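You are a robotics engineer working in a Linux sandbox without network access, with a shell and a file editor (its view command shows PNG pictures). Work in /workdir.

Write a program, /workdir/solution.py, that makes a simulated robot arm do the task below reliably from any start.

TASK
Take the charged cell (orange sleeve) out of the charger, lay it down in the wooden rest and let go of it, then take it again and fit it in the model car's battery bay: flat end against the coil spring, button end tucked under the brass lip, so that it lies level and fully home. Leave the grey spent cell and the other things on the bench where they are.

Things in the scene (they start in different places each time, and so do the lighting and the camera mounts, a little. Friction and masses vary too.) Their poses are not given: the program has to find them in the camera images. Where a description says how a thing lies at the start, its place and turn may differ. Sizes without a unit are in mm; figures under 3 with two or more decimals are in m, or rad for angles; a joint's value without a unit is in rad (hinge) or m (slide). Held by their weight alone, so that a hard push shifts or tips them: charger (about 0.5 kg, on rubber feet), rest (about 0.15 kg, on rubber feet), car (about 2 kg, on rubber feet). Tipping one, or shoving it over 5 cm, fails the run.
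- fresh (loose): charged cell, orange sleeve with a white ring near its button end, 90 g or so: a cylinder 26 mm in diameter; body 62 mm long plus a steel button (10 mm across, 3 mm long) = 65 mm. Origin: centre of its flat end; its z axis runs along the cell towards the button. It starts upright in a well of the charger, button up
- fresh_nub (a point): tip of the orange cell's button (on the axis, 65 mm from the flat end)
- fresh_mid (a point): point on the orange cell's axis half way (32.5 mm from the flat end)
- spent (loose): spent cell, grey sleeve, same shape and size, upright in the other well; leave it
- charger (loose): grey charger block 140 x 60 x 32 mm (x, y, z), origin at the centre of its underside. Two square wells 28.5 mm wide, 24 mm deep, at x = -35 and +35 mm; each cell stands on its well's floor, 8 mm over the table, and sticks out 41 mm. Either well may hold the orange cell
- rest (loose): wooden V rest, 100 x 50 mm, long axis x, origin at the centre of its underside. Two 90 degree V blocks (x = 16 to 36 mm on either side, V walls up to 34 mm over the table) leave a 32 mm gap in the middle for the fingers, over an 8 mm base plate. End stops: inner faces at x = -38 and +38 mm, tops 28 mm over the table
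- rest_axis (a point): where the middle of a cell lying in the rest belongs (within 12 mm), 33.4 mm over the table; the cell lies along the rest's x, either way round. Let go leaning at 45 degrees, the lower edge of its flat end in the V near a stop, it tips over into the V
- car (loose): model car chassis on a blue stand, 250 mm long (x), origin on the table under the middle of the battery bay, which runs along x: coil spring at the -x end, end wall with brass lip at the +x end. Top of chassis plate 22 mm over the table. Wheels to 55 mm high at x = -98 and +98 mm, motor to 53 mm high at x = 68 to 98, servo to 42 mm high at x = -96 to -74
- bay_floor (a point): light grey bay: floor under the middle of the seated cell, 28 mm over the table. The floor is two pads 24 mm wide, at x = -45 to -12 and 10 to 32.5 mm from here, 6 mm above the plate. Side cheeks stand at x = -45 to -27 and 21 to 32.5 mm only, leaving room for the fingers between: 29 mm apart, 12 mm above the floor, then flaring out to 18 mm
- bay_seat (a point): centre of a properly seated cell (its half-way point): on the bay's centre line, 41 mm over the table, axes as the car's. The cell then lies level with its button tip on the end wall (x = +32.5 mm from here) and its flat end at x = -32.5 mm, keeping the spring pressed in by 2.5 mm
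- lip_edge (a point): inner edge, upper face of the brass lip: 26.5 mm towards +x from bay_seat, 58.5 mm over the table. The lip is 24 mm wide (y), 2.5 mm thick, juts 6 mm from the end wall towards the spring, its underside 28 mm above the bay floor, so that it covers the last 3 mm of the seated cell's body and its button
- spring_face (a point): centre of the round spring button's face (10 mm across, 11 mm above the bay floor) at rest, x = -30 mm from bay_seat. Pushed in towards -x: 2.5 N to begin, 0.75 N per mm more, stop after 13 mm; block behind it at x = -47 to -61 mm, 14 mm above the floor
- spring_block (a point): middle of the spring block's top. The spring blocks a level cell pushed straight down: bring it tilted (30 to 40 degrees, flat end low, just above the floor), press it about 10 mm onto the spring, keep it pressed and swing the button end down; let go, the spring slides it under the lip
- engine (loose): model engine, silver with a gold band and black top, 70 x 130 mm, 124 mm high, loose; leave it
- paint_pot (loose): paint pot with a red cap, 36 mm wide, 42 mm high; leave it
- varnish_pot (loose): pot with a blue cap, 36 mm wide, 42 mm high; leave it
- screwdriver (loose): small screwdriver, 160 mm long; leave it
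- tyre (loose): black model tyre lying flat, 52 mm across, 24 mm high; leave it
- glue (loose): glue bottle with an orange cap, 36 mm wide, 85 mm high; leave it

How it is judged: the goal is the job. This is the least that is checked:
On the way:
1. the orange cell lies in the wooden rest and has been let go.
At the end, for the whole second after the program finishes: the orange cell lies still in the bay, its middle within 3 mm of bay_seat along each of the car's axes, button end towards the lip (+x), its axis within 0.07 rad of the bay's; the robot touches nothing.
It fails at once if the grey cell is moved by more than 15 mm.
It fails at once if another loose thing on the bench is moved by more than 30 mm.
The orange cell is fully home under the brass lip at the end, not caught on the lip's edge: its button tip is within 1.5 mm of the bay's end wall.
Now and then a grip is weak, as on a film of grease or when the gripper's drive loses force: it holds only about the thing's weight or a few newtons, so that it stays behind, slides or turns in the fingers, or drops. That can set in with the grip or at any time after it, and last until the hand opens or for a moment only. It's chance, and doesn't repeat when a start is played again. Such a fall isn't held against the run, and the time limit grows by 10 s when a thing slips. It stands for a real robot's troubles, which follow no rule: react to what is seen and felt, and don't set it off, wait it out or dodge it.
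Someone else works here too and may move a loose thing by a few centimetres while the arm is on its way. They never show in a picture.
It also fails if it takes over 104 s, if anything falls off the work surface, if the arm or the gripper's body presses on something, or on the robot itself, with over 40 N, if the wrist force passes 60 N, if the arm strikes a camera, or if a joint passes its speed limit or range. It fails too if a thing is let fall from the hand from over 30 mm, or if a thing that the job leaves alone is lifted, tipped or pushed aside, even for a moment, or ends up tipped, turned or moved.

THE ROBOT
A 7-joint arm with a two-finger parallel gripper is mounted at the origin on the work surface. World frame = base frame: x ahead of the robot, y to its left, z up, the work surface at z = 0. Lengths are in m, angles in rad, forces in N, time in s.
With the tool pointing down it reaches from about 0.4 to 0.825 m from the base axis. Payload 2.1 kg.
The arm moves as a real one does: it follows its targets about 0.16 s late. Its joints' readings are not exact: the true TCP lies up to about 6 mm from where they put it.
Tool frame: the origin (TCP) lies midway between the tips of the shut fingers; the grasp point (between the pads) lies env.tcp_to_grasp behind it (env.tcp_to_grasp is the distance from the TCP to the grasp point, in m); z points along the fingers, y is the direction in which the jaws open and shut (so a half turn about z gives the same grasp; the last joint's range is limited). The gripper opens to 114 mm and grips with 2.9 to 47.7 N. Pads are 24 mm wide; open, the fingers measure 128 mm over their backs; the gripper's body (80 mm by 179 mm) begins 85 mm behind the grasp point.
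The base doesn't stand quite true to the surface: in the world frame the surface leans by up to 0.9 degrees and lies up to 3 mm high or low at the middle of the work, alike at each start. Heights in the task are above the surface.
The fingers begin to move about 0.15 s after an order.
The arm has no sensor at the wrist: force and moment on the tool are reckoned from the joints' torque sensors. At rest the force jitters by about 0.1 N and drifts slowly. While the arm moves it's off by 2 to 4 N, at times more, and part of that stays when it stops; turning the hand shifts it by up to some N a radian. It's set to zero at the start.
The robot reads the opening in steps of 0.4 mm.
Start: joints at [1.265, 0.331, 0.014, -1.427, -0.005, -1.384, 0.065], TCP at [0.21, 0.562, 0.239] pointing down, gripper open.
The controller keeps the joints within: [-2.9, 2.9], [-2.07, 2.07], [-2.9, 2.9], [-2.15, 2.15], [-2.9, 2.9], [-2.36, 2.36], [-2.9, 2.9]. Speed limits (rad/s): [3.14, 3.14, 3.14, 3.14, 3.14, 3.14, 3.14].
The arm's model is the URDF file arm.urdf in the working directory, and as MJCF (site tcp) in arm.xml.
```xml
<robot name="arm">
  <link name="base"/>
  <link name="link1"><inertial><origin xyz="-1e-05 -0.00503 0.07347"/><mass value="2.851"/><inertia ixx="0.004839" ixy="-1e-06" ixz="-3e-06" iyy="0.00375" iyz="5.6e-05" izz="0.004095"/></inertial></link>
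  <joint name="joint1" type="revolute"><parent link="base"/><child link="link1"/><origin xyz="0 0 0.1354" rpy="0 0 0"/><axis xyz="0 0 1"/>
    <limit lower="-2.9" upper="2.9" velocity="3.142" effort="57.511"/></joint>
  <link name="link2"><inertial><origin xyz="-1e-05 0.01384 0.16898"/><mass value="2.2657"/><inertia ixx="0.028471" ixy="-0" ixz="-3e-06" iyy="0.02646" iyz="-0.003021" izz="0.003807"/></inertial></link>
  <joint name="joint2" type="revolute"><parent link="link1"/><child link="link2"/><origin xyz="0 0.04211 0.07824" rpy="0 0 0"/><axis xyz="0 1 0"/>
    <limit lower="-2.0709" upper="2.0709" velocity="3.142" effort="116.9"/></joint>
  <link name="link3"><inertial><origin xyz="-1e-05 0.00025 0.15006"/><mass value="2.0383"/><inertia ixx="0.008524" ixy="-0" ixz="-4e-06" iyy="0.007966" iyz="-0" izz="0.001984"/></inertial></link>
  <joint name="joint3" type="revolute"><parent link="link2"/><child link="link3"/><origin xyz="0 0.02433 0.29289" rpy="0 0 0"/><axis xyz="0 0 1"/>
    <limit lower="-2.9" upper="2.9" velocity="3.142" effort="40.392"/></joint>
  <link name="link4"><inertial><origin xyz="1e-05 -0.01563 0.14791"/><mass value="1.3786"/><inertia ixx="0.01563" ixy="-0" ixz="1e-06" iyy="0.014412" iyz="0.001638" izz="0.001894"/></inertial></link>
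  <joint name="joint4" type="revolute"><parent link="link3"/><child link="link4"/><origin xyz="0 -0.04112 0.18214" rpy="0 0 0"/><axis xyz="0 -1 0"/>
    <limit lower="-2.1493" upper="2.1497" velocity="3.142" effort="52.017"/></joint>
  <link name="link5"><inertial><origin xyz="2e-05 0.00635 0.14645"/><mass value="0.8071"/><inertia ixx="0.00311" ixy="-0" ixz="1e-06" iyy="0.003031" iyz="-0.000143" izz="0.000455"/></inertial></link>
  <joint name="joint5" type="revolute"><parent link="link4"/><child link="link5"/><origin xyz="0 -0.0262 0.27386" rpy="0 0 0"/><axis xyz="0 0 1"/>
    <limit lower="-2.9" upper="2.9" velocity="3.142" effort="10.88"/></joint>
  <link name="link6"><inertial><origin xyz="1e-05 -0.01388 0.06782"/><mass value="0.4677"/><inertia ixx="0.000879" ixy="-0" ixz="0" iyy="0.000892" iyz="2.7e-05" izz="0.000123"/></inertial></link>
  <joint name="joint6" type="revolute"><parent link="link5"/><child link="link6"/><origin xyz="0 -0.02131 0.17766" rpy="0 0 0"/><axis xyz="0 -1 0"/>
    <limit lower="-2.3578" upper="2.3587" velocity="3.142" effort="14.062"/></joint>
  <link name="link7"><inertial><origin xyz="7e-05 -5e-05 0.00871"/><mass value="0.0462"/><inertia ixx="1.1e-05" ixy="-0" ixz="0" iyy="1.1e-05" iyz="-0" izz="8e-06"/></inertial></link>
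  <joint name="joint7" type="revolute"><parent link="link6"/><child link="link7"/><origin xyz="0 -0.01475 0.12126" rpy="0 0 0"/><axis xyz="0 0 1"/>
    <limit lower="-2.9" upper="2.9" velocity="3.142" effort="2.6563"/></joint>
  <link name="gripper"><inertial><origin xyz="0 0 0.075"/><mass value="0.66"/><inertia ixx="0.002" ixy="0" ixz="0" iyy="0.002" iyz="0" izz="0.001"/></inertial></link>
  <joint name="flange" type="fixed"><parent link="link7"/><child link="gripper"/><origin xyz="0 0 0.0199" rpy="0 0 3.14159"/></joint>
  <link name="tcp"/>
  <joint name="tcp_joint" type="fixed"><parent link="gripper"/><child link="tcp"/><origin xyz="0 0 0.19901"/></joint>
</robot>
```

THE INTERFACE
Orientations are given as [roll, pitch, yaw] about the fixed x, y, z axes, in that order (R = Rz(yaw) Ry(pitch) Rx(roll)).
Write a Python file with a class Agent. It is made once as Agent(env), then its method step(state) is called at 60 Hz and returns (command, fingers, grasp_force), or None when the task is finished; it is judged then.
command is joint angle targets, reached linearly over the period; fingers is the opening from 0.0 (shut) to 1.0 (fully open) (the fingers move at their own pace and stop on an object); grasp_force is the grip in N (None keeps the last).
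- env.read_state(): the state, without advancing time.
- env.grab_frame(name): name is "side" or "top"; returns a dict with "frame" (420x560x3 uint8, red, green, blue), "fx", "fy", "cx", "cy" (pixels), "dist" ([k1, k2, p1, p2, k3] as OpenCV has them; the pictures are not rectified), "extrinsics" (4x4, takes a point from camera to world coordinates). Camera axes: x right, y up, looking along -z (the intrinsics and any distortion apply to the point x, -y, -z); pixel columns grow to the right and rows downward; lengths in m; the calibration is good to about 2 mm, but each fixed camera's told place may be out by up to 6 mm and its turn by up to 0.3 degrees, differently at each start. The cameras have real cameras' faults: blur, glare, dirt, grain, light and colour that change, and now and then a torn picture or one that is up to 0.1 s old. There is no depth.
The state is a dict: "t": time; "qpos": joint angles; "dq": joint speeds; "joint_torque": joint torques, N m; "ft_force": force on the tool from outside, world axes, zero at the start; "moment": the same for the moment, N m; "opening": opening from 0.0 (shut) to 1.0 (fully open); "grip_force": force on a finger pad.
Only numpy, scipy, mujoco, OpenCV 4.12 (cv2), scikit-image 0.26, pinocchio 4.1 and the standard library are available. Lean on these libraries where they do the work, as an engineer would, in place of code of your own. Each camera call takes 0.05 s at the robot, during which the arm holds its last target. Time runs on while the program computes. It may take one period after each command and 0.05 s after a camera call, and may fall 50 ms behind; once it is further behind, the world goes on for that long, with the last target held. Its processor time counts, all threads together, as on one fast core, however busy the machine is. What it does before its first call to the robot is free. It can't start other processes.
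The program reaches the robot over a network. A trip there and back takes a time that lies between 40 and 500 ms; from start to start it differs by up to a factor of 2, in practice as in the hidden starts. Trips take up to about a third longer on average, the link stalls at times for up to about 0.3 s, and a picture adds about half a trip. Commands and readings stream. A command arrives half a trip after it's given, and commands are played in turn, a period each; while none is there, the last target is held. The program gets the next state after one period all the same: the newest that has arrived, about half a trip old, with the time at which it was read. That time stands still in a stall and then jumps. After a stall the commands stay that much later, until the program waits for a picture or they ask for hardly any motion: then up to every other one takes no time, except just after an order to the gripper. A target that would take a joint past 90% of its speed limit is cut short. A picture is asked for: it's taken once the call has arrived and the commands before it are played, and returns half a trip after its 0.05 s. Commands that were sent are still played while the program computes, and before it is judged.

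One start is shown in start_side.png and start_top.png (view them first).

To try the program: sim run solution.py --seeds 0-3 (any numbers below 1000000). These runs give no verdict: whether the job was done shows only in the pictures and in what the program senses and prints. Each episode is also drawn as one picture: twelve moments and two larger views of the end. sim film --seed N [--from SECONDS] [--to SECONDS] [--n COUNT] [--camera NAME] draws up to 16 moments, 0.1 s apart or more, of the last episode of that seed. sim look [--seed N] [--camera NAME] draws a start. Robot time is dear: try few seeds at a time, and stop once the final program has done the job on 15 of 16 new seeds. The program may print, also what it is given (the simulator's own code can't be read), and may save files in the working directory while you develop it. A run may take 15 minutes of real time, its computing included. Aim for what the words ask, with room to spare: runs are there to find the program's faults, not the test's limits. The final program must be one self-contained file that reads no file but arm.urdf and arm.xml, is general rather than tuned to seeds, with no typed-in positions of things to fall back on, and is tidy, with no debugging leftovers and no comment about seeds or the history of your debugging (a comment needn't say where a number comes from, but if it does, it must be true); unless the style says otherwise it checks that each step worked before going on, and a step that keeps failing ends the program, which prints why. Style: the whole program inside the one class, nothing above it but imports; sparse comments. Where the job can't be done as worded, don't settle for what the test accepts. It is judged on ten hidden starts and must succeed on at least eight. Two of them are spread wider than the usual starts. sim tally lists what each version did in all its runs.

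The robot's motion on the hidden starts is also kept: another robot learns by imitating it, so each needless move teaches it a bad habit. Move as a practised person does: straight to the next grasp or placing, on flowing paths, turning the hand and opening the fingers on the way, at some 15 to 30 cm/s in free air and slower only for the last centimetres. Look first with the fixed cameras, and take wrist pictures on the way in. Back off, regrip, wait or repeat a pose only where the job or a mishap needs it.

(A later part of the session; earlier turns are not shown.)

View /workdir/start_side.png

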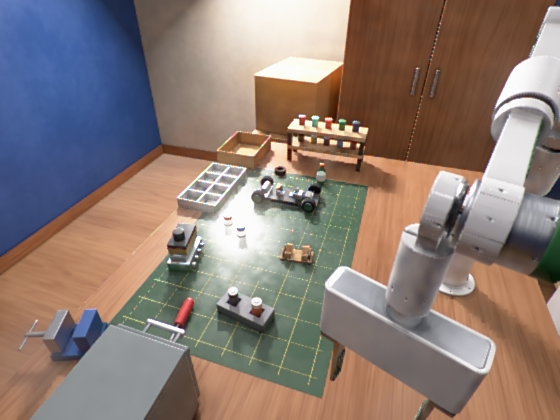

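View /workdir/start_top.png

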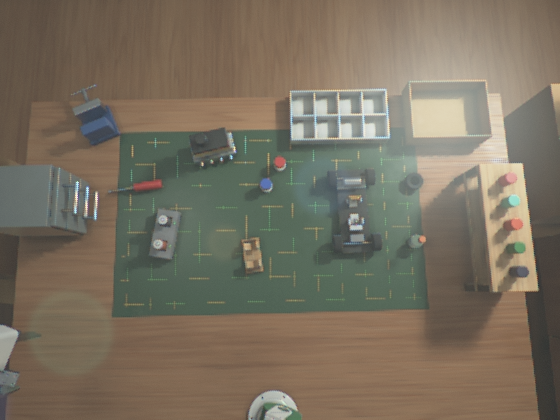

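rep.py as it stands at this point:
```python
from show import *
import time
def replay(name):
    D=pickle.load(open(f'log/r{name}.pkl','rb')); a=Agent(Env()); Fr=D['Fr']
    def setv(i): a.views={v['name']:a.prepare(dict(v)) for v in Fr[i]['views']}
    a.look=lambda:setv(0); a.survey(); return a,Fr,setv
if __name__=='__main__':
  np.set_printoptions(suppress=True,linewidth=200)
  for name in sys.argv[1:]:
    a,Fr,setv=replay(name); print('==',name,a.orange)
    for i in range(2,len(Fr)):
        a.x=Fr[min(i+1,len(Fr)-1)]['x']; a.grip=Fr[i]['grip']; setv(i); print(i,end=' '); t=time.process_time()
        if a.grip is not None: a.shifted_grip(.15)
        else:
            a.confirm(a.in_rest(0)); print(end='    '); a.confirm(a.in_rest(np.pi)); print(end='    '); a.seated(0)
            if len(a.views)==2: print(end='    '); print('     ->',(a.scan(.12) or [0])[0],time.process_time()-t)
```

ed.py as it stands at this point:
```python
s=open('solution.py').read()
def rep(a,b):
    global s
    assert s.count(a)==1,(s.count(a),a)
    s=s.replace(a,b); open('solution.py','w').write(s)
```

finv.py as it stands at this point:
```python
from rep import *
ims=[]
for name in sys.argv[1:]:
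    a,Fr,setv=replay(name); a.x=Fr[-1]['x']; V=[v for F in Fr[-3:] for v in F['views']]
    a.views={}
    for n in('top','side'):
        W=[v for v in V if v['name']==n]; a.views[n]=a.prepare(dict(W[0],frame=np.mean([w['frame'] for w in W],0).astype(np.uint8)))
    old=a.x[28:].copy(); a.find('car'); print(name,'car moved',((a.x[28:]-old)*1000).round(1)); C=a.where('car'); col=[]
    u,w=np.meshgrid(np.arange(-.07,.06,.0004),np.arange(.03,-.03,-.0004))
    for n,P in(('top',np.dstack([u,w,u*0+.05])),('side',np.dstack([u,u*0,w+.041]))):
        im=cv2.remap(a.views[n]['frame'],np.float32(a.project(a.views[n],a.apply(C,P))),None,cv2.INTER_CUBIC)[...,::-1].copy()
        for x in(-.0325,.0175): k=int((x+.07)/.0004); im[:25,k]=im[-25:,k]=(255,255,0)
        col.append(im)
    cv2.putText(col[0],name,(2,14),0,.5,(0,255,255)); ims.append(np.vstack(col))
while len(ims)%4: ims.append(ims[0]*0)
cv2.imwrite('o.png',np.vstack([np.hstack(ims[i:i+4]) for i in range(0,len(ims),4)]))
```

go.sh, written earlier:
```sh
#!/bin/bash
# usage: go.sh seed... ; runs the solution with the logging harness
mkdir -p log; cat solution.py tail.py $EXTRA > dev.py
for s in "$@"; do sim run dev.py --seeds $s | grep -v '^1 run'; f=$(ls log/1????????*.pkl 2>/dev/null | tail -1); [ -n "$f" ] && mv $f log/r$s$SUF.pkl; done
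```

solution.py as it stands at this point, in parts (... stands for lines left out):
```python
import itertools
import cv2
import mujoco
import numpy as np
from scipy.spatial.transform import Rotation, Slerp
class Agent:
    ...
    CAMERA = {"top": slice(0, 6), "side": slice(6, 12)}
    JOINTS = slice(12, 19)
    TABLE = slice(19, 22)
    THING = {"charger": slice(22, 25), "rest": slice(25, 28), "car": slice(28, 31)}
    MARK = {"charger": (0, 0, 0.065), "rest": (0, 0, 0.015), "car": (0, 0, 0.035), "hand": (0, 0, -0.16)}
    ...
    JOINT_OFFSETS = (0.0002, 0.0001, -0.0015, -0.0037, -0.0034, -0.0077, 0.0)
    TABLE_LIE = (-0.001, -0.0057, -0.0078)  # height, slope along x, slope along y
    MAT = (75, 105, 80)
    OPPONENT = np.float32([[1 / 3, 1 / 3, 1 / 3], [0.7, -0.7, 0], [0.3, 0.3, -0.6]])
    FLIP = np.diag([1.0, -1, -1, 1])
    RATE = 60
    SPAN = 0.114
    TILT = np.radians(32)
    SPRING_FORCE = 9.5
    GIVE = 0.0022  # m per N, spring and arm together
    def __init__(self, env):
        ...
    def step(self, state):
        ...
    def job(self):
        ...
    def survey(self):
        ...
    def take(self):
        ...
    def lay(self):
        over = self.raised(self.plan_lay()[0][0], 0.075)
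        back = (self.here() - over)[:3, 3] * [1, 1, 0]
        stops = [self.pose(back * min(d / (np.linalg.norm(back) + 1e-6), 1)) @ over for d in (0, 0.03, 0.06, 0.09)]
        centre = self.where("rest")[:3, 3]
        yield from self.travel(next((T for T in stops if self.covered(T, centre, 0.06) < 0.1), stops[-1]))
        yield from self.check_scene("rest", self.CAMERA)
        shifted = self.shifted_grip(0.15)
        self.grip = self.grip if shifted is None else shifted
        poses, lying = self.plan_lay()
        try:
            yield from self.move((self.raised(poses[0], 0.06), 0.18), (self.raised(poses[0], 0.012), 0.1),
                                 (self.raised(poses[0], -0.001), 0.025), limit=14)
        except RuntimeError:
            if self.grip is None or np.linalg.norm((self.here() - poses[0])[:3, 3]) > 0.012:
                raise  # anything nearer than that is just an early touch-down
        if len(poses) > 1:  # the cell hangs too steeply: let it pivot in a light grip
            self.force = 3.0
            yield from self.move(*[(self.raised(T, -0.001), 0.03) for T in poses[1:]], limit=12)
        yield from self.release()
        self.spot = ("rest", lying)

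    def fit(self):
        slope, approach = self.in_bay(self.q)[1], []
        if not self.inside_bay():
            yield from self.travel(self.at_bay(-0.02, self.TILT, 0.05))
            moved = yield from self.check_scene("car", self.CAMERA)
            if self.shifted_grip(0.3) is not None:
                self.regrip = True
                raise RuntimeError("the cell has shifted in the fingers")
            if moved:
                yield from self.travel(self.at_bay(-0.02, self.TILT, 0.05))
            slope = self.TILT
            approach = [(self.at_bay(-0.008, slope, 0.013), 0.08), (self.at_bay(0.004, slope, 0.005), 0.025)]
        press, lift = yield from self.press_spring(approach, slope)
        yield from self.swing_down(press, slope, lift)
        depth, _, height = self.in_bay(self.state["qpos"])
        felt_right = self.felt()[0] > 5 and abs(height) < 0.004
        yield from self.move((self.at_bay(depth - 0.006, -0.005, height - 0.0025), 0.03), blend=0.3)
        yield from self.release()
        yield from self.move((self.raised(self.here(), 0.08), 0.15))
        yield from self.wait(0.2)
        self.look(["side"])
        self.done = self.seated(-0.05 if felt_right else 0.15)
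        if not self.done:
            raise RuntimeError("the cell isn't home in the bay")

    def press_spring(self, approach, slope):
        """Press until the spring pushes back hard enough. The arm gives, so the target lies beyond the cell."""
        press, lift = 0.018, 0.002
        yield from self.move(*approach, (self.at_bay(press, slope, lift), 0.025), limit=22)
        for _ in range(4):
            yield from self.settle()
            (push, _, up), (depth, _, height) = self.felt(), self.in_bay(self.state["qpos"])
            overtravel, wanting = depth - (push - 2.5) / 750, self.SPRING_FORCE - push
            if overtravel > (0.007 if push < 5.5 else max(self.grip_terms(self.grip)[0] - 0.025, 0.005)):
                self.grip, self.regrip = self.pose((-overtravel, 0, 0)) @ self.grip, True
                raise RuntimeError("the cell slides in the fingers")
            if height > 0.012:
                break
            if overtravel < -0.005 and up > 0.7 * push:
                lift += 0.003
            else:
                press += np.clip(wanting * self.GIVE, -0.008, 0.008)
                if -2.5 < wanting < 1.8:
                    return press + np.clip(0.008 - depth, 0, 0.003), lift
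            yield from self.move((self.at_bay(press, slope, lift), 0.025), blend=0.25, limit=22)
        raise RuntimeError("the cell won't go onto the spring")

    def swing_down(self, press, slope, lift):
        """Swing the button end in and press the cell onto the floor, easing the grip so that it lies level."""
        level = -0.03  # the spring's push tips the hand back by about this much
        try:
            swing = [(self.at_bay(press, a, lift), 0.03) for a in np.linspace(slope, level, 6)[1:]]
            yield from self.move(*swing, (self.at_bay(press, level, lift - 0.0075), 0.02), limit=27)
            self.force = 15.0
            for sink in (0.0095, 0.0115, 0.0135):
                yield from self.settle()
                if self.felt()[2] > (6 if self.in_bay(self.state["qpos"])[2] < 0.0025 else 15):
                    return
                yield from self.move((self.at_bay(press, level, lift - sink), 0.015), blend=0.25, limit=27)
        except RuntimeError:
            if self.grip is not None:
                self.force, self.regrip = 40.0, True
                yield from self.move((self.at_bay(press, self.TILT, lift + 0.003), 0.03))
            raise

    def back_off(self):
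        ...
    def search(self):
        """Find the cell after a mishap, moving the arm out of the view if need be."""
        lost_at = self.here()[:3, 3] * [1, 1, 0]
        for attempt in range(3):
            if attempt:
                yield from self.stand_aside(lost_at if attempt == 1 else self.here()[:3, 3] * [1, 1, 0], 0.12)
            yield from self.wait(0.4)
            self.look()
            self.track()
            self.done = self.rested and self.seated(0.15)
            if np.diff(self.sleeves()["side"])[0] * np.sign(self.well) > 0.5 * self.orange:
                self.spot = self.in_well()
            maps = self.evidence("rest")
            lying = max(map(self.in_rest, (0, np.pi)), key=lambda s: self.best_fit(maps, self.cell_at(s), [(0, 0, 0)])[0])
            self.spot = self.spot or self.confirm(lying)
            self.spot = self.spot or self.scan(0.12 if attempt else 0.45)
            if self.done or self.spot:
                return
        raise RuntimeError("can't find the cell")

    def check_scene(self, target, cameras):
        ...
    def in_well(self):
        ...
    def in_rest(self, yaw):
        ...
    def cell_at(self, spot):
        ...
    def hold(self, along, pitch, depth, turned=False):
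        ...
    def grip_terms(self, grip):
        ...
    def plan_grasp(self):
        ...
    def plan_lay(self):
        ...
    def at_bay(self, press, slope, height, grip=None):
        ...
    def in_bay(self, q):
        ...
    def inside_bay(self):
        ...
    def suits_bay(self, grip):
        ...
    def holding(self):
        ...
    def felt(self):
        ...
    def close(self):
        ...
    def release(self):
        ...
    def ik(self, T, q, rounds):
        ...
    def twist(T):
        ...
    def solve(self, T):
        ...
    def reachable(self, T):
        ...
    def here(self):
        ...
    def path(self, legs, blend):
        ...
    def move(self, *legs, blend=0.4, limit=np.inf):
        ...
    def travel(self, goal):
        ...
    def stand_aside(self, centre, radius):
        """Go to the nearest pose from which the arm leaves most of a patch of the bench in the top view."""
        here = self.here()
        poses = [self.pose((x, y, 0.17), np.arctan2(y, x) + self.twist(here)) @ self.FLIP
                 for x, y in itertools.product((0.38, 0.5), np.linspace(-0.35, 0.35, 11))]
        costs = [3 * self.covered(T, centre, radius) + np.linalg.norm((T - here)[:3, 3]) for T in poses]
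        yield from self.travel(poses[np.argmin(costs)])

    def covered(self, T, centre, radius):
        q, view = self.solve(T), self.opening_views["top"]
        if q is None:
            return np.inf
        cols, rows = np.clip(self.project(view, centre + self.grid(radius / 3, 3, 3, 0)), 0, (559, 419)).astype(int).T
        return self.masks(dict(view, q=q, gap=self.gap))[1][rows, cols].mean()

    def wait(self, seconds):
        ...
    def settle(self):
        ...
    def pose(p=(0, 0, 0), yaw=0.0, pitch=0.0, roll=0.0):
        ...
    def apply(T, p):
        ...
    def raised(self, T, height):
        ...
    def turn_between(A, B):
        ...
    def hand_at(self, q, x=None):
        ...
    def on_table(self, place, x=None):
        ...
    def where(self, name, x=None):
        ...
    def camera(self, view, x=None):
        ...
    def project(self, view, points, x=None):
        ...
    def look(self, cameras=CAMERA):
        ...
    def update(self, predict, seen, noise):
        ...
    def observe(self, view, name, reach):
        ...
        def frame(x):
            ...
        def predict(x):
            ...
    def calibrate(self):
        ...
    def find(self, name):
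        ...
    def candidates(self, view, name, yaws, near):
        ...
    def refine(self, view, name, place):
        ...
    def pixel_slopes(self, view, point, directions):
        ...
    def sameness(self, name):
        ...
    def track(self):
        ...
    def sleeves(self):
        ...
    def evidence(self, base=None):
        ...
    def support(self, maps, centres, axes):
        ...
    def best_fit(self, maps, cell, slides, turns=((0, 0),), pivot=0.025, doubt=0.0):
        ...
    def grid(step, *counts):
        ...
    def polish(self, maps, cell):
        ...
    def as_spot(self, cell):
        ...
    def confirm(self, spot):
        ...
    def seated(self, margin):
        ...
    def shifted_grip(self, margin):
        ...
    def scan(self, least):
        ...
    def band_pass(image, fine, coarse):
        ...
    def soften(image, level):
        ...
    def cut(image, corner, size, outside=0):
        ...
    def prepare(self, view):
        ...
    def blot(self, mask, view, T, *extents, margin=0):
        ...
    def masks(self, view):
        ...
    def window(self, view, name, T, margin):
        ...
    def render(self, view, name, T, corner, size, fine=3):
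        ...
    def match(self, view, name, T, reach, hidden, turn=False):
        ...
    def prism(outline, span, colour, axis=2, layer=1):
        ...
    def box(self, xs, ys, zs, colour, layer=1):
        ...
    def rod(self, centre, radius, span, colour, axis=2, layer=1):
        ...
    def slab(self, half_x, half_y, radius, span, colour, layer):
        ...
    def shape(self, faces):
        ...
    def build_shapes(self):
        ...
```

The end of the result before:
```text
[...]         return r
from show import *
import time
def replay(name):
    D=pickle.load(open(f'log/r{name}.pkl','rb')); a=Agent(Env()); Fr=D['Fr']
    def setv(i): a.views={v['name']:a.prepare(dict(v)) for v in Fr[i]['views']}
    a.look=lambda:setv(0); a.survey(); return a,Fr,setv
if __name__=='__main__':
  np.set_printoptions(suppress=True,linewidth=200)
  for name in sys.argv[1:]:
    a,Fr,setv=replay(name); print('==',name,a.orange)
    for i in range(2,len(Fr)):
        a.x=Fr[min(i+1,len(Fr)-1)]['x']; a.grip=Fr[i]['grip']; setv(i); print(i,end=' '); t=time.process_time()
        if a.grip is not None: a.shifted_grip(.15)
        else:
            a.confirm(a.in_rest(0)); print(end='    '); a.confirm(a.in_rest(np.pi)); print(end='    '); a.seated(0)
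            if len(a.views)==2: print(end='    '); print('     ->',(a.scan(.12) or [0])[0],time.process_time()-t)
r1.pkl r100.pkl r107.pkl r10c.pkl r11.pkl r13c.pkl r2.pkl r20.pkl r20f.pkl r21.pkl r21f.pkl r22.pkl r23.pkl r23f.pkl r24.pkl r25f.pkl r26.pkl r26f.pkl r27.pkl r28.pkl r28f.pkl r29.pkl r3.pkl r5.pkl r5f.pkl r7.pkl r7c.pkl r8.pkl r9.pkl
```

```bash
cd /workdir && export OMP_NUM_THREADS=1 OPENBLAS_NUM_THREADS=1 && cat > mg.py <<'E'
from rep import *
np.set_printoptions(suppress=True,linewidth=200)
def margin(a):
    maps, cell = a.evidence("car"), a.where("car") @ a.pose((-0.0325, 0, 0.041))
    slides = a.grid(0.002, 7, 0, 1) - (0.008, 0, 0)
    score, _ = a.best_fit(maps, cell, slides)
    p=[a.best_fit(maps, a.raised(cell, rise), slides, [(0, pitch)], pivot)[0] for rise, pitch, pivot in ((0.003, -0.33, 0), (0, -0.55, 0), (0.002, 0.25, 0.062), (0.017, 0, 0))]
    return round(score,2), (score-np.array(p)).round(2)
for name in sys.argv[1:]:
    a,Fr,setv=replay(name); print('==',name)
    for i in range(4,len(Fr)):
        if Fr[i]['grip'] is not None: continue
        a.x=Fr[i]['x'].copy(); a.grip=None; setv(i); m=margin(a)
        if m[0]<.05 and m[1].min()>-.3: continue
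        out=''
        if len(a.views)==2:
            a.spot=None; sh=a.sameness('car'); old=a.x[28:].copy(); ref=a.reference['car']
            try: a.find('car'); out=(np.round(sh,2),((a.x[28:]-old)*1000).round(0),margin(a))
            except RuntimeError: out=(np.round(sh,2),'nofind')
            a.reference['car']=ref
            sp=a.scan(.12); out=(*out,sp and (sp[0],sp[1][:3,3].round(3),sp[1][2,0].round(2)))
        print(i,round(Fr[i]['t'],1),list(a.views),m,*out)
E
python mg.py 100 107 20 21 22 23 24 26 27 28 29 8 20f 21f 23f 25f 26f 28f 5f 2>&1 | sed 's/np.float..//g'
```

```text
== 100
5 27.4 ['side'] ((0.73), array([0.18, 0.26, 0.28, 0.57]))
6 30.5 ['top', 'side'] ((0.93), array([ 0.04,  0.12,  0.04, -0.  ])) [0.15 1.  ] [-2. -2. -2.] ((0.94), array([0.05, 0.13, 0.05, 0.01])) None
7 31.5 ['top', 'side'] ((0.92), array([ 0.03,  0.11,  0.03, -0.02])) [0.15 1.  ] [-2. -2. -3.] ((0.94), array([0.05, 0.13, 0.05, 0.  ])) None
8 31.9 ['top'] ((0.91), array([ 0.03,  0.11,  0.03, -0.01]))
== 107
5 26.8 ['side'] ((0.84), array([-0.04,  0.03, -0.04, -0.01]))
6 30.4 ['top', 'side'] ((1.74), array([-0.04,  0.07,  0.12,  0.08])) [-0.12  1.  ] [-6.  1.  0.] ((1.8), array([-0.01,  0.16,  0.14,  0.14])) ('car', array([-0.031,  0.   ,  0.048]), (0.16))
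7 31.1 ['top', 'side'] ((1.75), array([-0.04,  0.08,  0.12,  0.07])) [-0.13  1.  ] [-6.  1.  1.] ((1.8), array([-0.01,  0.16,  0.14,  0.13])) ('car', array([-0.03 ,  0.   ,  0.041]), (0.0))
8 31.4 ['top'] ((0.94), array([-0.01,  0.05,  0.13,  0.05]))
== 20
5 26.6 ['side'] ((0.8), array([0.31, 0.44, 0.13, 0.55]))
6 29.8 ['top', 'side'] ((1.57), array([0.31, 0.48, 0.19, 0.62])) [0.4 1. ] [-0. -0.  1.] ((1.57), array([0.34, 0.5 , 0.22, 0.67])) ('car', array([-0.034,  0.   ,  0.041]), (0.0))
7 30.6 ['top', 'side'] ((1.41), array([0.31, 0.45, 0.18, 0.62])) [0.4 1. ] [-0. -0.  0.] ((1.41), array([0.34, 0.47, 0.21, 0.67])) ('car', array([-0.035,  0.   ,  0.041]), (0.0))
8 30.9 ['top'] ((0.68), array([0.06, 0.07, 0.09, 0.13]))
== 21
5 26.2 ['side'] ((0.77), array([0.27, 0.39, 0.14, 0.53]))
6 29.6 ['top', 'side'] ((1.53), array([0.34, 0.53, 0.22, 0.55])) [0.41 1.  ] [ 0.  0. -1.] ((1.53), array([0.36, 0.54, 0.23, 0.57])) (None, array([ 0.594, -0.301,  0.046]), (-0.12))
7 30.2 ['top', 'side'] ((1.53), array([0.35, 0.55, 0.22, 0.55])) [0.41 1.  ] [ 0.  0. -1.] ((1.53), array([0.36, 0.55, 0.22, 0.56])) (None, array([ 0.594, -0.301,  0.046]), (-0.12))
8 30.6 ['top'] ((0.84), array([0.01, 0.06, 0.05, 0.02]))
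== 22
7 32.3 ['side'] ((0.79), array([0.34, 0.46, 0.18, 0.58]))
8 35.3 ['top', 'side'] ((1.65), array([0.35, 0.52, 0.26, 0.61])) [0.41 1.  ] [-0.  0. -4.] ((1.66), array([0.42, 0.57, 0.32, 0.69])) ('car', array([-0.031,  0.   ,  0.041]), (0.0))
9 36.2 ['top', 'side'] ((1.59), array([0.34, 0.51, 0.28, 0.61])) [0.42 1.  ] [-0. -0. -3.] ((1.58), array([0.39, 0.55, 0.32, 0.67])) ('car', array([-0.031,  0.   ,  0.041]), (0.0))
10 36.7 ['top'] ((0.85), array([-0.  ,  0.04,  0.07,  0.02]))
== 23
5 28.0 ['side'] ((0.65), array([0.35, 0.46, 0.18, 0.49]))
6 31.4 ['top', 'side'] ((0.93), array([0.04, 0.09, 0.07, 0.06])) [0.43 1.  ] [ 0. -0. -0.] ((0.95), array([0.06, 0.11, 0.09, 0.08])) None
7 32.4 ['top', 'side'] ((0.93), array([0.04, 0.09, 0.07, 0.05])) [0.43 1.  ] [ 0. -0. -1.] ((0.94), array([0.06, 0.11, 0.09, 0.07])) None
8 32.9 ['top'] ((0.94), array([0.02, 0.06, 0.06, 0.04]))
== 24
6 30.9 ['side'] ((0.88), array([0.19, 0.38, 0.11, 0.44]))
7 34.4 ['top', 'side'] ((1.74), array([0.21, 0.45, 0.15, 0.46])) [0.38 1.  ] [ 0. -0. -0.] ((1.76), array([0.24, 0.47, 0.17, 0.5 ])) ('car', array([-0.032,  0.   ,  0.041]), (0.0))
8 35.2 ['top', 'side'] ((1.75), array([0.2 , 0.44, 0.15, 0.45])) [0.38 1.  ] [ 0. -0. -0.] ((1.76), array([0.22, 0.46, 0.17, 0.49])) ('car', array([-0.031,  0.   ,  0.041]), (0.0))
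9 35.6 ['top'] ((0.89), array([-0.01,  0.08,  0.05,  0.  ]))
== 26
5 27.3 ['side'] ((0.55), array([0.5 , 0.63, 0.31, 0.69]))
6 30.5 ['top', 'side'] ((0.97), array([0.15, 0.22, 0.11, 0.13])) [0.42 1.  ] [ 0. -1. -0.] ((0.95), array([0.13, 0.22, 0.11, 0.13])) None
7 31.4 ['top', 'side'] ((0.97), array([0.15, 0.22, 0.11, 0.13])) [0.42 1.  ] [ 1. -1.  0.] ((0.95), array([0.13, 0.22, 0.11, 0.13])) None
8 31.8 ['top'] ((0.88), array([0.03, 0.05, 0.05, 0.05]))
== 27
5 27.2 ['side'] ((0.33), array([0.09, 0.16, 0.04, 0.2 ]))
6 30.1 ['top', 'side'] ((1.05), array([0.06, 0.19, 0.06, 0.11])) [0.39 1.  ] [ 0. -1.  0.] ((1.07), array([0.08, 0.21, 0.08, 0.14])) ('car', array([-0.034,  0.   ,  0.041]), (0.0))
7 30.9 ['top', 'side'] ((1.05), array([0.05, 0.18, 0.06, 0.11])) [0.39 1.  ] [ 0. -1.  1.] ((1.07), array([0.08, 0.2 , 0.08, 0.14])) ('car', array([-0.034,  0.   ,  0.041]), (0.0))
8 31.3 ['top'] ((0.84), array([-0.  ,  0.06,  0.05, -0.  ]))
== 28
5 29.2 ['side'] ((0.46), array([0.19, 0.28, 0.06, 0.27]))
6 32.6 ['top', 'side'] ((0.95), array([0.08, 0.16, 0.06, 0.05])) [0.39 1.  ] [ 1. -0.  0.] ((0.95), array([0.09, 0.15, 0.06, 0.05])) None
7 33.5 ['top', 'side'] ((0.95), array([0.08, 0.16, 0.06, 0.05])) [0.39 1.  ] [ 1. -0. -0.] ((0.95), array([0.09, 0.16, 0.06, 0.05])) None
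8 34.0 ['top'] ((0.93), array([-0.  ,  0.04,  0.04, -0.01]))
== 29
5 28.1 ['side'] ((0.92), array([0.18, 0.28, 0.05, 0.33]))
6 31.7 ['top', 'side'] ((1.02), array([0.09, 0.24, 0.06, 0.09])) [0.39 1.  ] [-0. -0.  3.] ((1.02), array([0.09, 0.24, 0.06, 0.09])) None
7 32.7 ['top', 'side'] ((1.0), array([0.12, 0.27, 0.06, 0.11])) [0.39 1.  ] [ 0. -0.  3.] ((1.0), array([0.12, 0.27, 0.07, 0.11])) None
8 33.1 ['top'] ((0.93), array([ 0.02,  0.14,  0.04, -0.01]))
== 8
5 27.2 ['side'] ((0.53), array([0.21, 0.34, 0.18, 0.5 ]))
6 30.6 ['top', 'side'] ((1.39), array([0.21, 0.41, 0.25, 0.52])) [0.39 1.  ] [ 0. -0. -2.] ((1.38), array([0.19, 0.39, 0.22, 0.48])) ('car', array([-0.033,  0.   ,  0.041]), (0.0))
7 31.2 ['top', 'side'] ((1.38), array([0.21, 0.41, 0.24, 0.52])) [0.39 1.  ] [ 0. -0. -1.] ((1.38), array([0.2 , 0.39, 0.23, 0.49])) ('car', array([-0.033,  0.   ,  0.041]), (0.0))
8 31.5 ['top'] ((0.9), array([0.03, 0.09, 0.07, 0.06]))
== 20f
5 26.7 ['side'] ((0.32), array([-0.41, -0.42, -0.16, -0.26]))
6 28.3 ['top', 'side'] ((0.32), array([-0.41, -0.41, -0.16, -0.26])) [0.49 0.02] nofind None
7 31.2 ['top', 'side'] ((1.03), array([-0.51, -0.43, -0.14, -0.32])) [0.41 1.  ] [ 0. -0. -1.] ((1.05), array([-0.49, -0.42, -0.12, -0.3 ])) ('car', array([-0.022,  0.   ,  0.041]), (0.55))
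8 33.9 ['top', 'side'] ((0.63), array([-0.5 , -0.38, -0.19, -0.36])) [0.4 0.5] [ 1. -2.  4.] ((0.73), array([-0.44, -0.34, -0.16, -0.3 ])) ('car', array([-0.018,  0.   ,  0.041]), (0.47))
9 43.1 ['side'] ((0.81), array([0.28, 0.41, 0.12, 0.48]))
10 46.3 ['top', 'side'] ((1.51), array([0.23, 0.38, 0.13, 0.45])) [0.39 1.  ] [-0. -0. -1.] ((1.54), array([0.27, 0.42, 0.15, 0.51])) ('car', array([-0.034,  0.   ,  0.041]), (0.0))
11 47.0 ['top', 'side'] ((1.5), array([0.23, 0.38, 0.13, 0.44])) [0.39 1.  ] [-0. -1. -1.] ((1.53), array([0.27, 0.43, 0.16, 0.52])) ('car', array([-0.034,  0.   ,  0.041]), (0.0))
12 47.4 ['top'] ((0.65), array([0.  , 0.01, 0.03, 0.02]))
== 21f
5 26.1 ['side'] ((0.85), array([0.28, 0.4 , 0.18, 0.54]))
6 29.4 ['top', 'side'] ((1.51), array([0.35, 0.53, 0.24, 0.58])) [0.41 1.  ] [ 0.  0. -1.] ((1.5), array([0.36, 0.53, 0.25, 0.6 ])) (None, array([ 0.593, -0.301,  0.045]), (-0.12))
7 30.1 ['top', 'side'] ((1.52), array([0.28, 0.45, 0.22, 0.52])) [0.41 1.  ] [ 0.  0. -1.] ((1.52), array([0.29, 0.46, 0.22, 0.53])) (None, array([ 0.593, -0.3  ,  0.047]), (-0.12))
8 30.4 ['top'] ((0.76), array([0.01, 0.07, 0.05, 0.02]))
== 23f
8 43.4 ['side'] ((0.64), array([0.3 , 0.42, 0.15, 0.45]))
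9 46.8 ['top', 'side'] ((0.94), array([0.03, 0.07, 0.07, 0.04])) [0.43 1.  ] [ 0. -0.  0.] ((0.95), array([0.04, 0.09, 0.08, 0.05])) None
10 47.8 ['top', 'side'] ((0.94), array([0.03, 0.07, 0.08, 0.04])) [0.43 1.  ] [ 0. -0. -1.] ((0.95), array([0.04, 0.09, 0.09, 0.05])) None
11 48.3 ['top'] ((0.94), array([-0.  ,  0.03,  0.06,  0.02]))
== 25f
7 36.3 ['side'] ((0.86), array([0.1 , 0.19, 0.06, 0.28]))
8 39.9 ['top', 'side'] ((0.85), array([-0.01,  0.04,  0.04, -0.01])) [0.35 1.  ] [-0. -0.  1.] ((0.86), array([-0.01,  0.05,  0.04, -0.01])) None
9 40.6 ['top', 'side'] ((0.86), array([-0.02,  0.04,  0.04, -0.02])) [0.35 1.  ] [-0. -0.  1.] ((0.87), array([-0.02,  0.04,  0.05, -0.01])) None
10 41.0 ['top'] ((0.85), array([-0.03,  0.03,  0.03, -0.03]))
== 26f
5 27.0 ['side'] ((0.56), array([0.51, 0.65, 0.32, 0.69]))
6 30.3 ['top', 'side'] ((0.94), array([0.12, 0.21, 0.09, 0.11])) [0.42 1.  ] [ 0. -1. -1.] ((0.95), array([0.13, 0.22, 0.1 , 0.13])) None
7 31.1 ['top', 'side'] ((0.95), array([0.13, 0.21, 0.09, 0.11])) [0.42 1.  ] [ 0. -1. -1.] ((0.95), array([0.13, 0.22, 0.1 , 0.13])) None
8 31.6 ['top'] ((0.86), array([0.02, 0.04, 0.04, 0.03]))
== 28f
5 29.0 ['side'] ((0.27), array([-0.29, -0.38, -0.13, -0.22]))
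6 30.8 ['top', 'side'] ((0.27), array([-0.29, -0.38, -0.13, -0.22])) [0.45 0.05] nofind None
7 34.0 ['top', 'side'] ((1.03), array([-0.26, -0.23, -0.11, -0.2 ])) [0.39 1.  ] [ 0. -0. -1.] ((1.03), array([-0.26, -0.26, -0.11, -0.21])) ('car', array([-0.026,  0.   ,  0.043]), (0.46))
8 37.1 ['top', 'side'] ((0.42), array([-0.28, -0.28, -0.15, -0.25])) [0.39 0.48] [-0. -2. 13.] ((0.47), array([-0.26, -0.26, -0.14, -0.23])) ('car', array([-0.02 ,  0.   ,  0.041]), (0.46))
12 59.9 ['side'] ((0.48), array([0.21, 0.3 , 0.07, 0.3 ]))
13 63.2 ['top', 'side'] ((0.99), array([0.12, 0.22, 0.07, 0.09])) [0.39 1.  ] [ 0. -0. -0.] ((0.98), array([0.12, 0.22, 0.07, 0.08])) None
14 64.2 ['top', 'side'] ((0.99), array([0.12, 0.22, 0.07, 0.09])) [0.39 1.  ] [ 0. -0.  0.] ((0.99), array([0.12, 0.22, 0.07, 0.08])) None
15 64.6 ['top'] ((0.93), array([0.  , 0.06, 0.05, 0.  ]))
== 5f
7 45.8 ['side'] ((0.44), array([0.3 , 0.41, 0.23, 0.54]))
8 48.8 ['top', 'side'] ((0.75), array([0.  , 0.04, 0.02, 0.02])) [-0.58  1.  ] [-11.  -0.  -9.] ((0.75), array([-0.01,  0.03,  0.02,  0.02])) None
9 49.8 ['top', 'side'] ((0.74), array([-0.  ,  0.03,  0.02,  0.02])) [-0.58  1.  ] [-11.  -0.  -9.] ((0.75), array([-0.02,  0.03,  0.02,  0.02])) None
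10 50.2 ['top'] ((0.75), array([-0.  ,  0.04,  0.02,  0.02]))
```

```bash
cd /workdir && export OMP_NUM_THREADS=1 OPENBLAS_NUM_THREADS=1 && cat > e.py <<'E'
from ed import *
rep("self.felt()[0] > 5 and abs(height)","self.felt()[0] > 4.5 and abs(height)")
rep("self.seated(-0.05 if felt_right else 0.15)","self.seated(-0.22 if felt_right else 0.05)")
rep('''"the cell isn't home in the bay"''','''"the cell doesn't look home in the bay"''')
rep("self.rested and self.seated(0.15)","self.rested and self.seated(-0.12 if attempt else 0.15)")
rep("np.clip(wanting * self.GIVE, -0.008, 0.008)","np.clip(wanting * self.GIVE, -0.0025, 0.008)")
rep("lift - 0.0075), 0.02), limit=27)","lift - 0.007), 0.02), limit=30)")
rep("blend=0.25, limit=27)","blend=0.25, limit=30)")
rep("self.covered(T, centre, 0.06) < 0.1","self.covered(T, centre, 0.06)[0] < 0.1")
rep('''leaves most of a patch of the bench in the top view."""''','''leaves most of a patch of the bench in view."""''')
rep("costs = [3 * self.covered(T, centre, radius) + np","costs = [self.covered(T, centre, radius) @ (3, 1.5) + np")
rep('''        q, view = self.solve(T), self.opening_views["top"]
        if q is None:
            return np.inf
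        cols, rows = np.clip(self.project(view, centre + self.grid(radius / 3, 3, 3, 0)), 0, (559, 419)).astype(int).T
        return self.masks(dict(view, q=q, gap=self.gap))[1][rows, cols].mean()
''','''        """The share of a patch of the bench that the robot would hide, in the top view and in the side view."""
        q, shares = self.solve(T), []
        if q is None:
            return np.full(2, np.inf)
        points = centre + self.grid(radius / 3, 3, 3, 0) + (0, 0, 0.03)
        for view in self.opening_views.values():
            cols, rows = np.clip(self.project(view, points), 0, (559, 419)).astype(int).T
            shares.append(self.masks(dict(view, q=q, gap=self.gap))[1][rows, cols].mean())
        return np.array(shares)
''')
E
python e.py; sed -i 's/==25 and/==30 and/' f1.py
cat > f5.py <<'E'

class Agent(Agent):
    n=0
    def seated(s,m):
        s.n+=1; r=super().seated(m); print('seated?',m,r); return r and s.n>2
E
EXTRA="f5.py fin.py" ./go.sh 107 100; (cat f1.py; echo "Agent.MODE=2") > f12.py;  SUF=f EXTRA="f12.py fin.py" ./go.sh 107; python finv.py 107 100 107f
```

```text
seed 107: ran (36.56 s, 0.95 s of it while the program computed)
  peaks (forces smoothed over 0.04 s; joint_speed as a share of its limit): {'wrist_N': 10.26, 'joint_speed': 0.38}
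  printed:
    seated? -0.22 True
    26.7 s: the cell doesn't look home in the bay
    seated? 0.15 False
    seated? -0.12 True
    The cell is home in the bay.
    finished at 31.3
seed 107 drawn, picture: /workdir/pics/film_68_107.png
seed 100: ran (38.98 s, 1.07 s of it while the program computed)
  peaks (forces smoothed over 0.04 s; joint_speed as a share of its limit): {'wrist_N': 18.26, 'joint_speed': 0.4}
  printed:
    seated? -0.22 True
    27.6 s: the cell doesn't look home in the bay
    seated? 0.15 True
    seated? -0.12 True
    The cell is home in the bay.
    finished at 32.4
seed 100 drawn, picture: /workdir/pics/film_69_100.png
seed 107: ran (61.78 s, 1.2 s of it while the program computed)
  peaks (forces smoothed over 0.04 s; joint_speed as a share of its limit): {'wrist_N': 20.17, 'joint_speed': 0.38}
  printed:
    26.6 s: the cell doesn't look home in the bay
    The cell is home in the bay.
    finished at 55.6
seed 107 drawn, picture: /workdir/pics/film_70_107.png
107 car moved [0.  0.  1.8]
100 car moved [ 0.6 -0.4 -3.5]
107f car moved [-8.1  1.5 -1.6]
```

View /workdir/o.png

```bash
cd /workdir && export OMP_NUM_THREADS=1 OPENBLAS_NUM_THREADS=1 && sim run solution.py --seeds 108-111
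```

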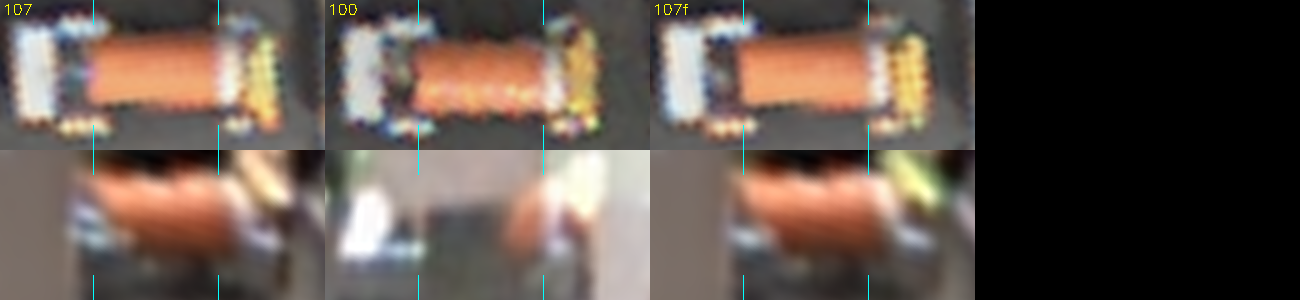

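```text
seed 108: ran (31.24 s, 0.67 s of it while the program computed)
  peaks (forces smoothed over 0.04 s; joint_speed as a share of its limit): {'wrist_N': 11.5, 'joint_speed': 0.4}; upsets: ['rest was moved 27 mm at 3.5 s']
  printed:
    The cell is home in the bay.
seed 109: ran (30.61 s, 0.4 s of it while the program computed)
  peaks (forces smoothed over 0.04 s; joint_speed as a share of its limit): {'wrist_N': 13.07, 'joint_speed': 0.42}
  printed:
    The cell is home in the bay.
seed 110: ran (30.61 s, 0.91 s of it while the program computed)
  peaks (forces smoothed over 0.04 s; joint_speed as a share of its limit): {'wrist_N': 12.48, 'joint_speed': 0.38}
  printed:
    The cell is home in the bay.
seed 111: ran (29.22 s, 0.73 s of it while the program computed)
  peaks (forces smoothed over 0.04 s; joint_speed as a share of its limit): {'wrist_N': 16.0, 'joint_speed': 0.4}
  printed:
    The cell is home in the bay.
seed 108 drawn, picture: /workdir/pics/film_74_108.png
seed 109 drawn, picture: /workdir/pics/film_74_109.png
seed 110 drawn, picture: /workdir/pics/film_74_110.png
seed 111 drawn, picture: /workdir/pics/film_74_111.png
4 run
```

View /workdir/pics/film_74_108.png

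```bash
cd /workdir && export OMP_NUM_THREADS=1 OPENBLAS_NUM_THREADS=1 && sim run solution.py --seeds 112-115
```

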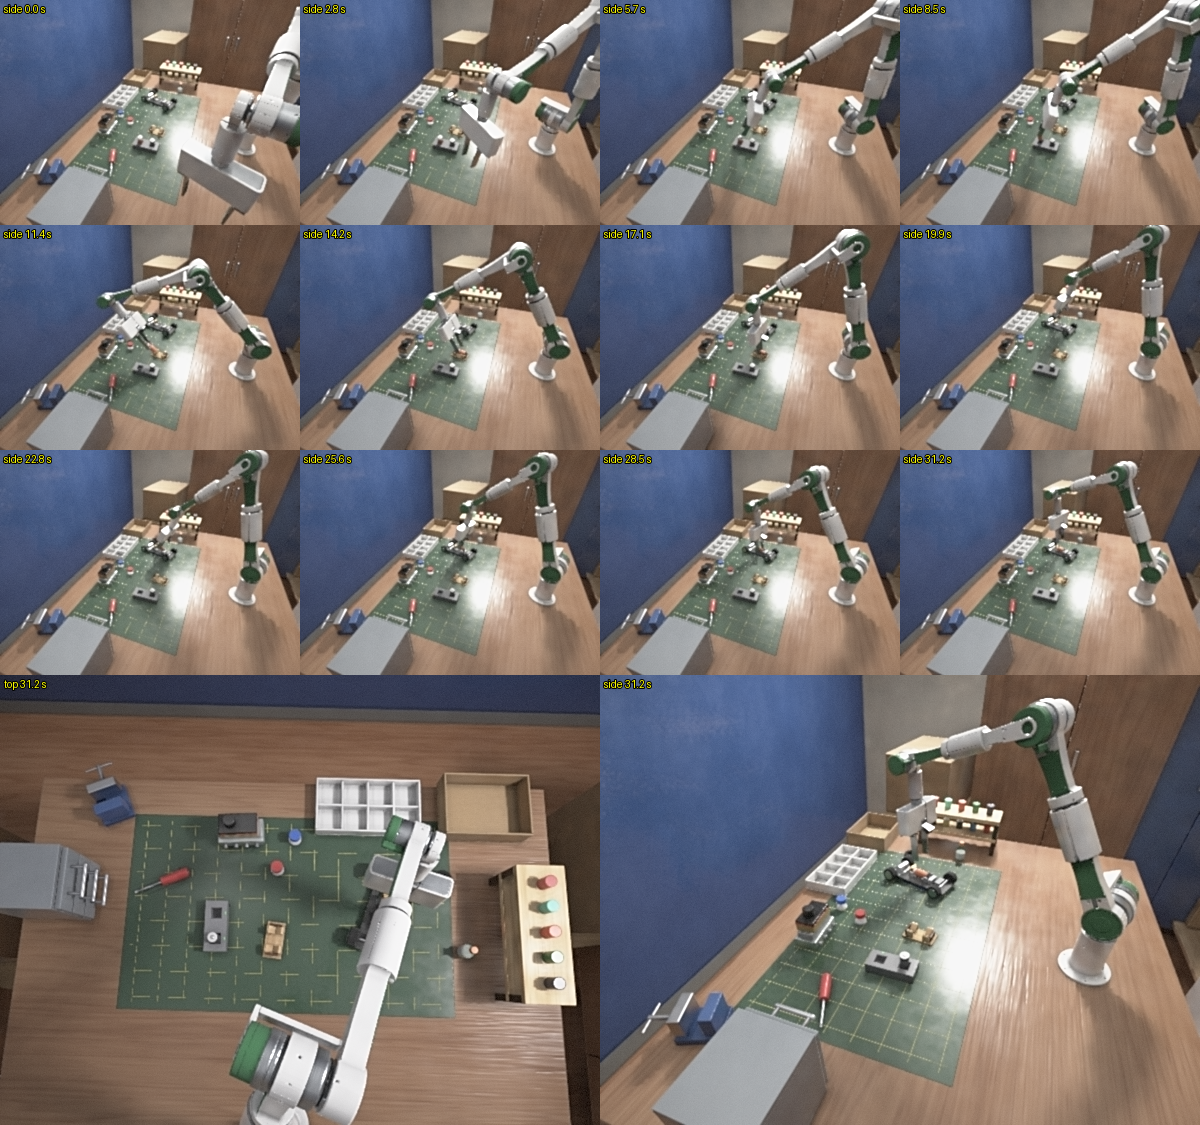

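```text
seed 112: ran (30.05 s, 0.44 s of it while the program computed)
  peaks (forces smoothed over 0.04 s; joint_speed as a share of its limit): {'wrist_N': 11.72, 'joint_speed': 0.35}
  printed:
    The cell is home in the bay.
seed 113: ran (29.18 s, 0.56 s of it while the program computed)
  peaks (forces smoothed over 0.04 s; joint_speed as a share of its limit): {'wrist_N': 12.94, 'joint_speed': 0.42}
  printed:
    The cell is home in the bay.
seed 114: ran (29.31 s, 0.58 s of it while the program computed)
  peaks (forces smoothed over 0.04 s; joint_speed as a share of its limit): {'wrist_N': 15.05, 'joint_speed': 0.38}
  printed:
    The cell is home in the bay.
seed 115: ran (41.85 s, 0.68 s of it while the program computed)
  peaks (forces smoothed over 0.04 s; joint_speed as a share of its limit): {'wrist_N': 4.24, 'joint_speed': 0.38}
  printed:
    14.0 s: the cell isn't where it was left
    18.4 s: the cell isn't where it was left
    22.8 s: the cell isn't where it was left
    27.3 s: the cell isn't where it was left
    31.7 s: the cell isn't where it was left
    36.0 s: the cell isn't where it was left
    40.4 s: the cell isn't where it was left
    Giving up: too many steps have failed.
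seed 112 drawn, picture: /workdir/pics/film_78_112.png
seed 113 drawn, picture: /workdir/pics/film_78_113.png
seed 114 drawn, picture: /workdir/pics/film_78_114.png
seed 115 drawn, picture: /workdir/pics/film_78_115.png
4 run
```

View /workdir/pics/film_78_115.png

```bash
cd /workdir && export OMP_NUM_THREADS=1 OPENBLAS_NUM_THREADS=1 && cat > st.py <<'E'

class Agent(Agent):
    def back_off(s):
        if s.state['t']>17: s.done=True; return
        yield from super().back_off()
E
EXTRA=st.py ./go.sh 115; cat ev.py
```

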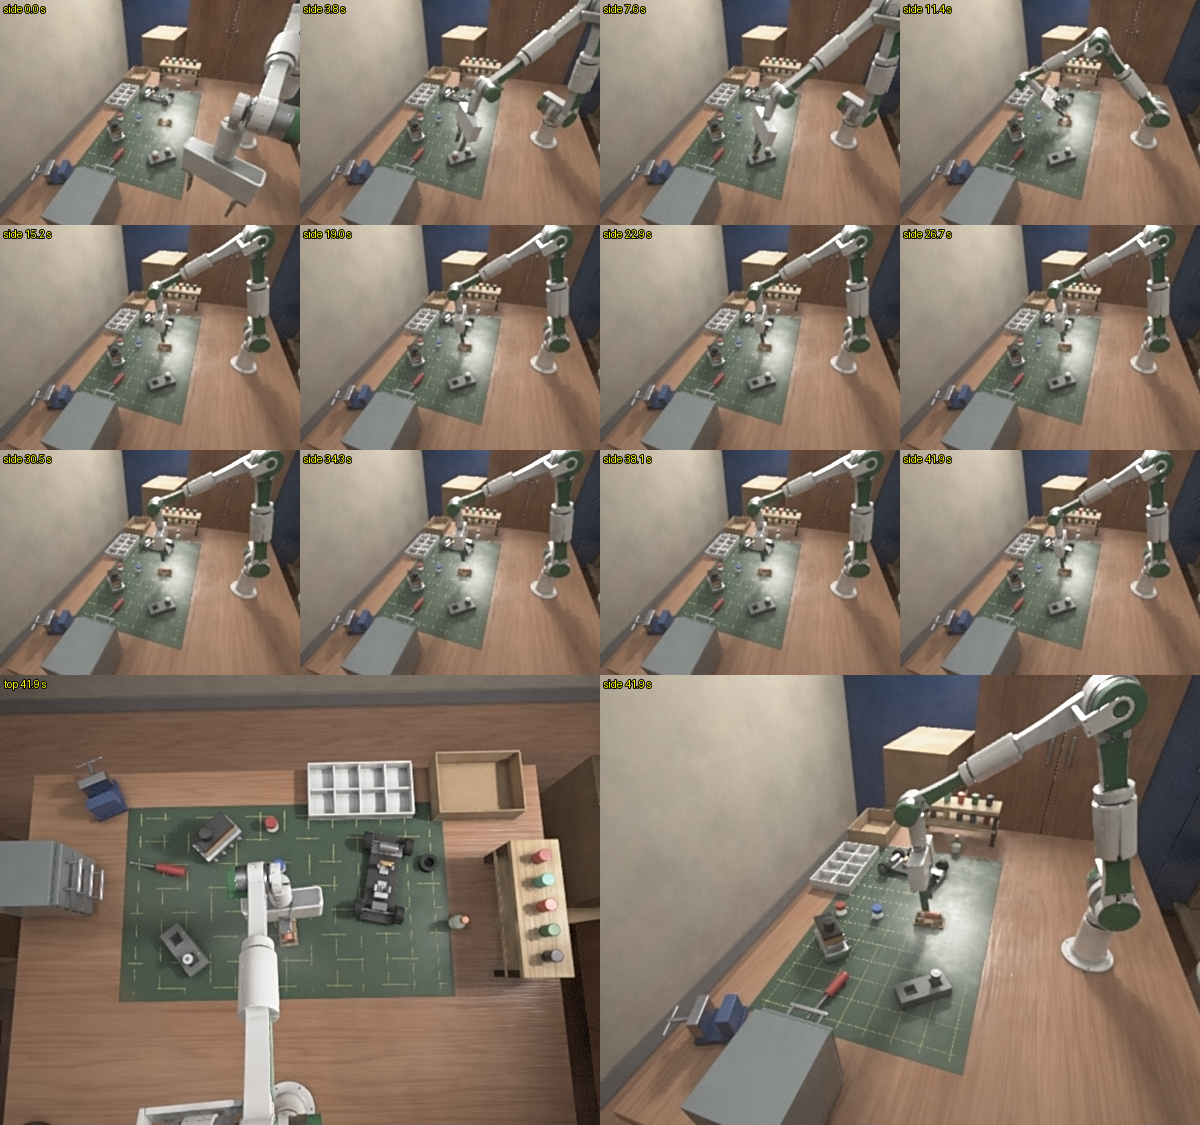

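```text
seed 115: ran (19.91 s, 0.67 s of it while the program computed)
  peaks (forces smoothed over 0.04 s; joint_speed as a share of its limit): {'wrist_N': 4.39, 'joint_speed': 0.38}
  printed:
    14.1 s: the cell isn't where it was left
    18.5 s: the cell isn't where it was left
    The cell is home in the bay.
seed 115 drawn, picture: /workdir/pics/film_79_115.png
from rep import *
cols=[]
for spec in sys.argv[1:]:
    name,idx=spec.split(':'); a,Fr,setv=replay(name)
    for i in map(int,idx.split(',')):
        i%=len(Fr); a.x=Fr[min(i+1,len(Fr)-1)]['x']; g=Fr[i]['grip']; setv(i); v=a.views['side']; sp=Fr[i]['spot']; base=None
        if g is not None: cell=a.hand_at(v['q'])@np.linalg.inv(g)
        elif sp: cell=a.cell_at(sp); base=sp[0]
        else: cell=a.where('car')@a.pose((-.0325,0,.041)); base='car'
        m=a.evidence(base)[-1][1]; u=a.project(v,a.apply(cell,(.03,0,0))); z=5
        f=lambda im: cv2.warpAffine(im,np.array([[z,0,110-z*u[0]],[0,z,110-z*u[1]]]),(220,220),flags=cv2.INTER_CUBIC)
        th=np.linspace(0,6.28,20); P=np.array([(x,.013*np.cos(t),.013*np.sin(t)) for x in (0,.05) for t in th])
        h=cv2.convexHull(np.int32((a.project(v,a.apply(cell,P))-u)*z+110))
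        A=f(v['frame'])[...,::-1].copy(); B=np.dstack([(f(m[...,0].copy())*120+128).clip(0,255).astype(np.uint8)]*3)
        cv2.polylines(B,[h],True,(0,0,255)); cols.append(np.vstack([A,B]))
while len(cols)%8: cols.append(cols[0]*0)
cv2.imwrite('o.png',np.vstack([np.hstack(cols[i:i+8]) for i in range(0,len(cols),8)]))
```

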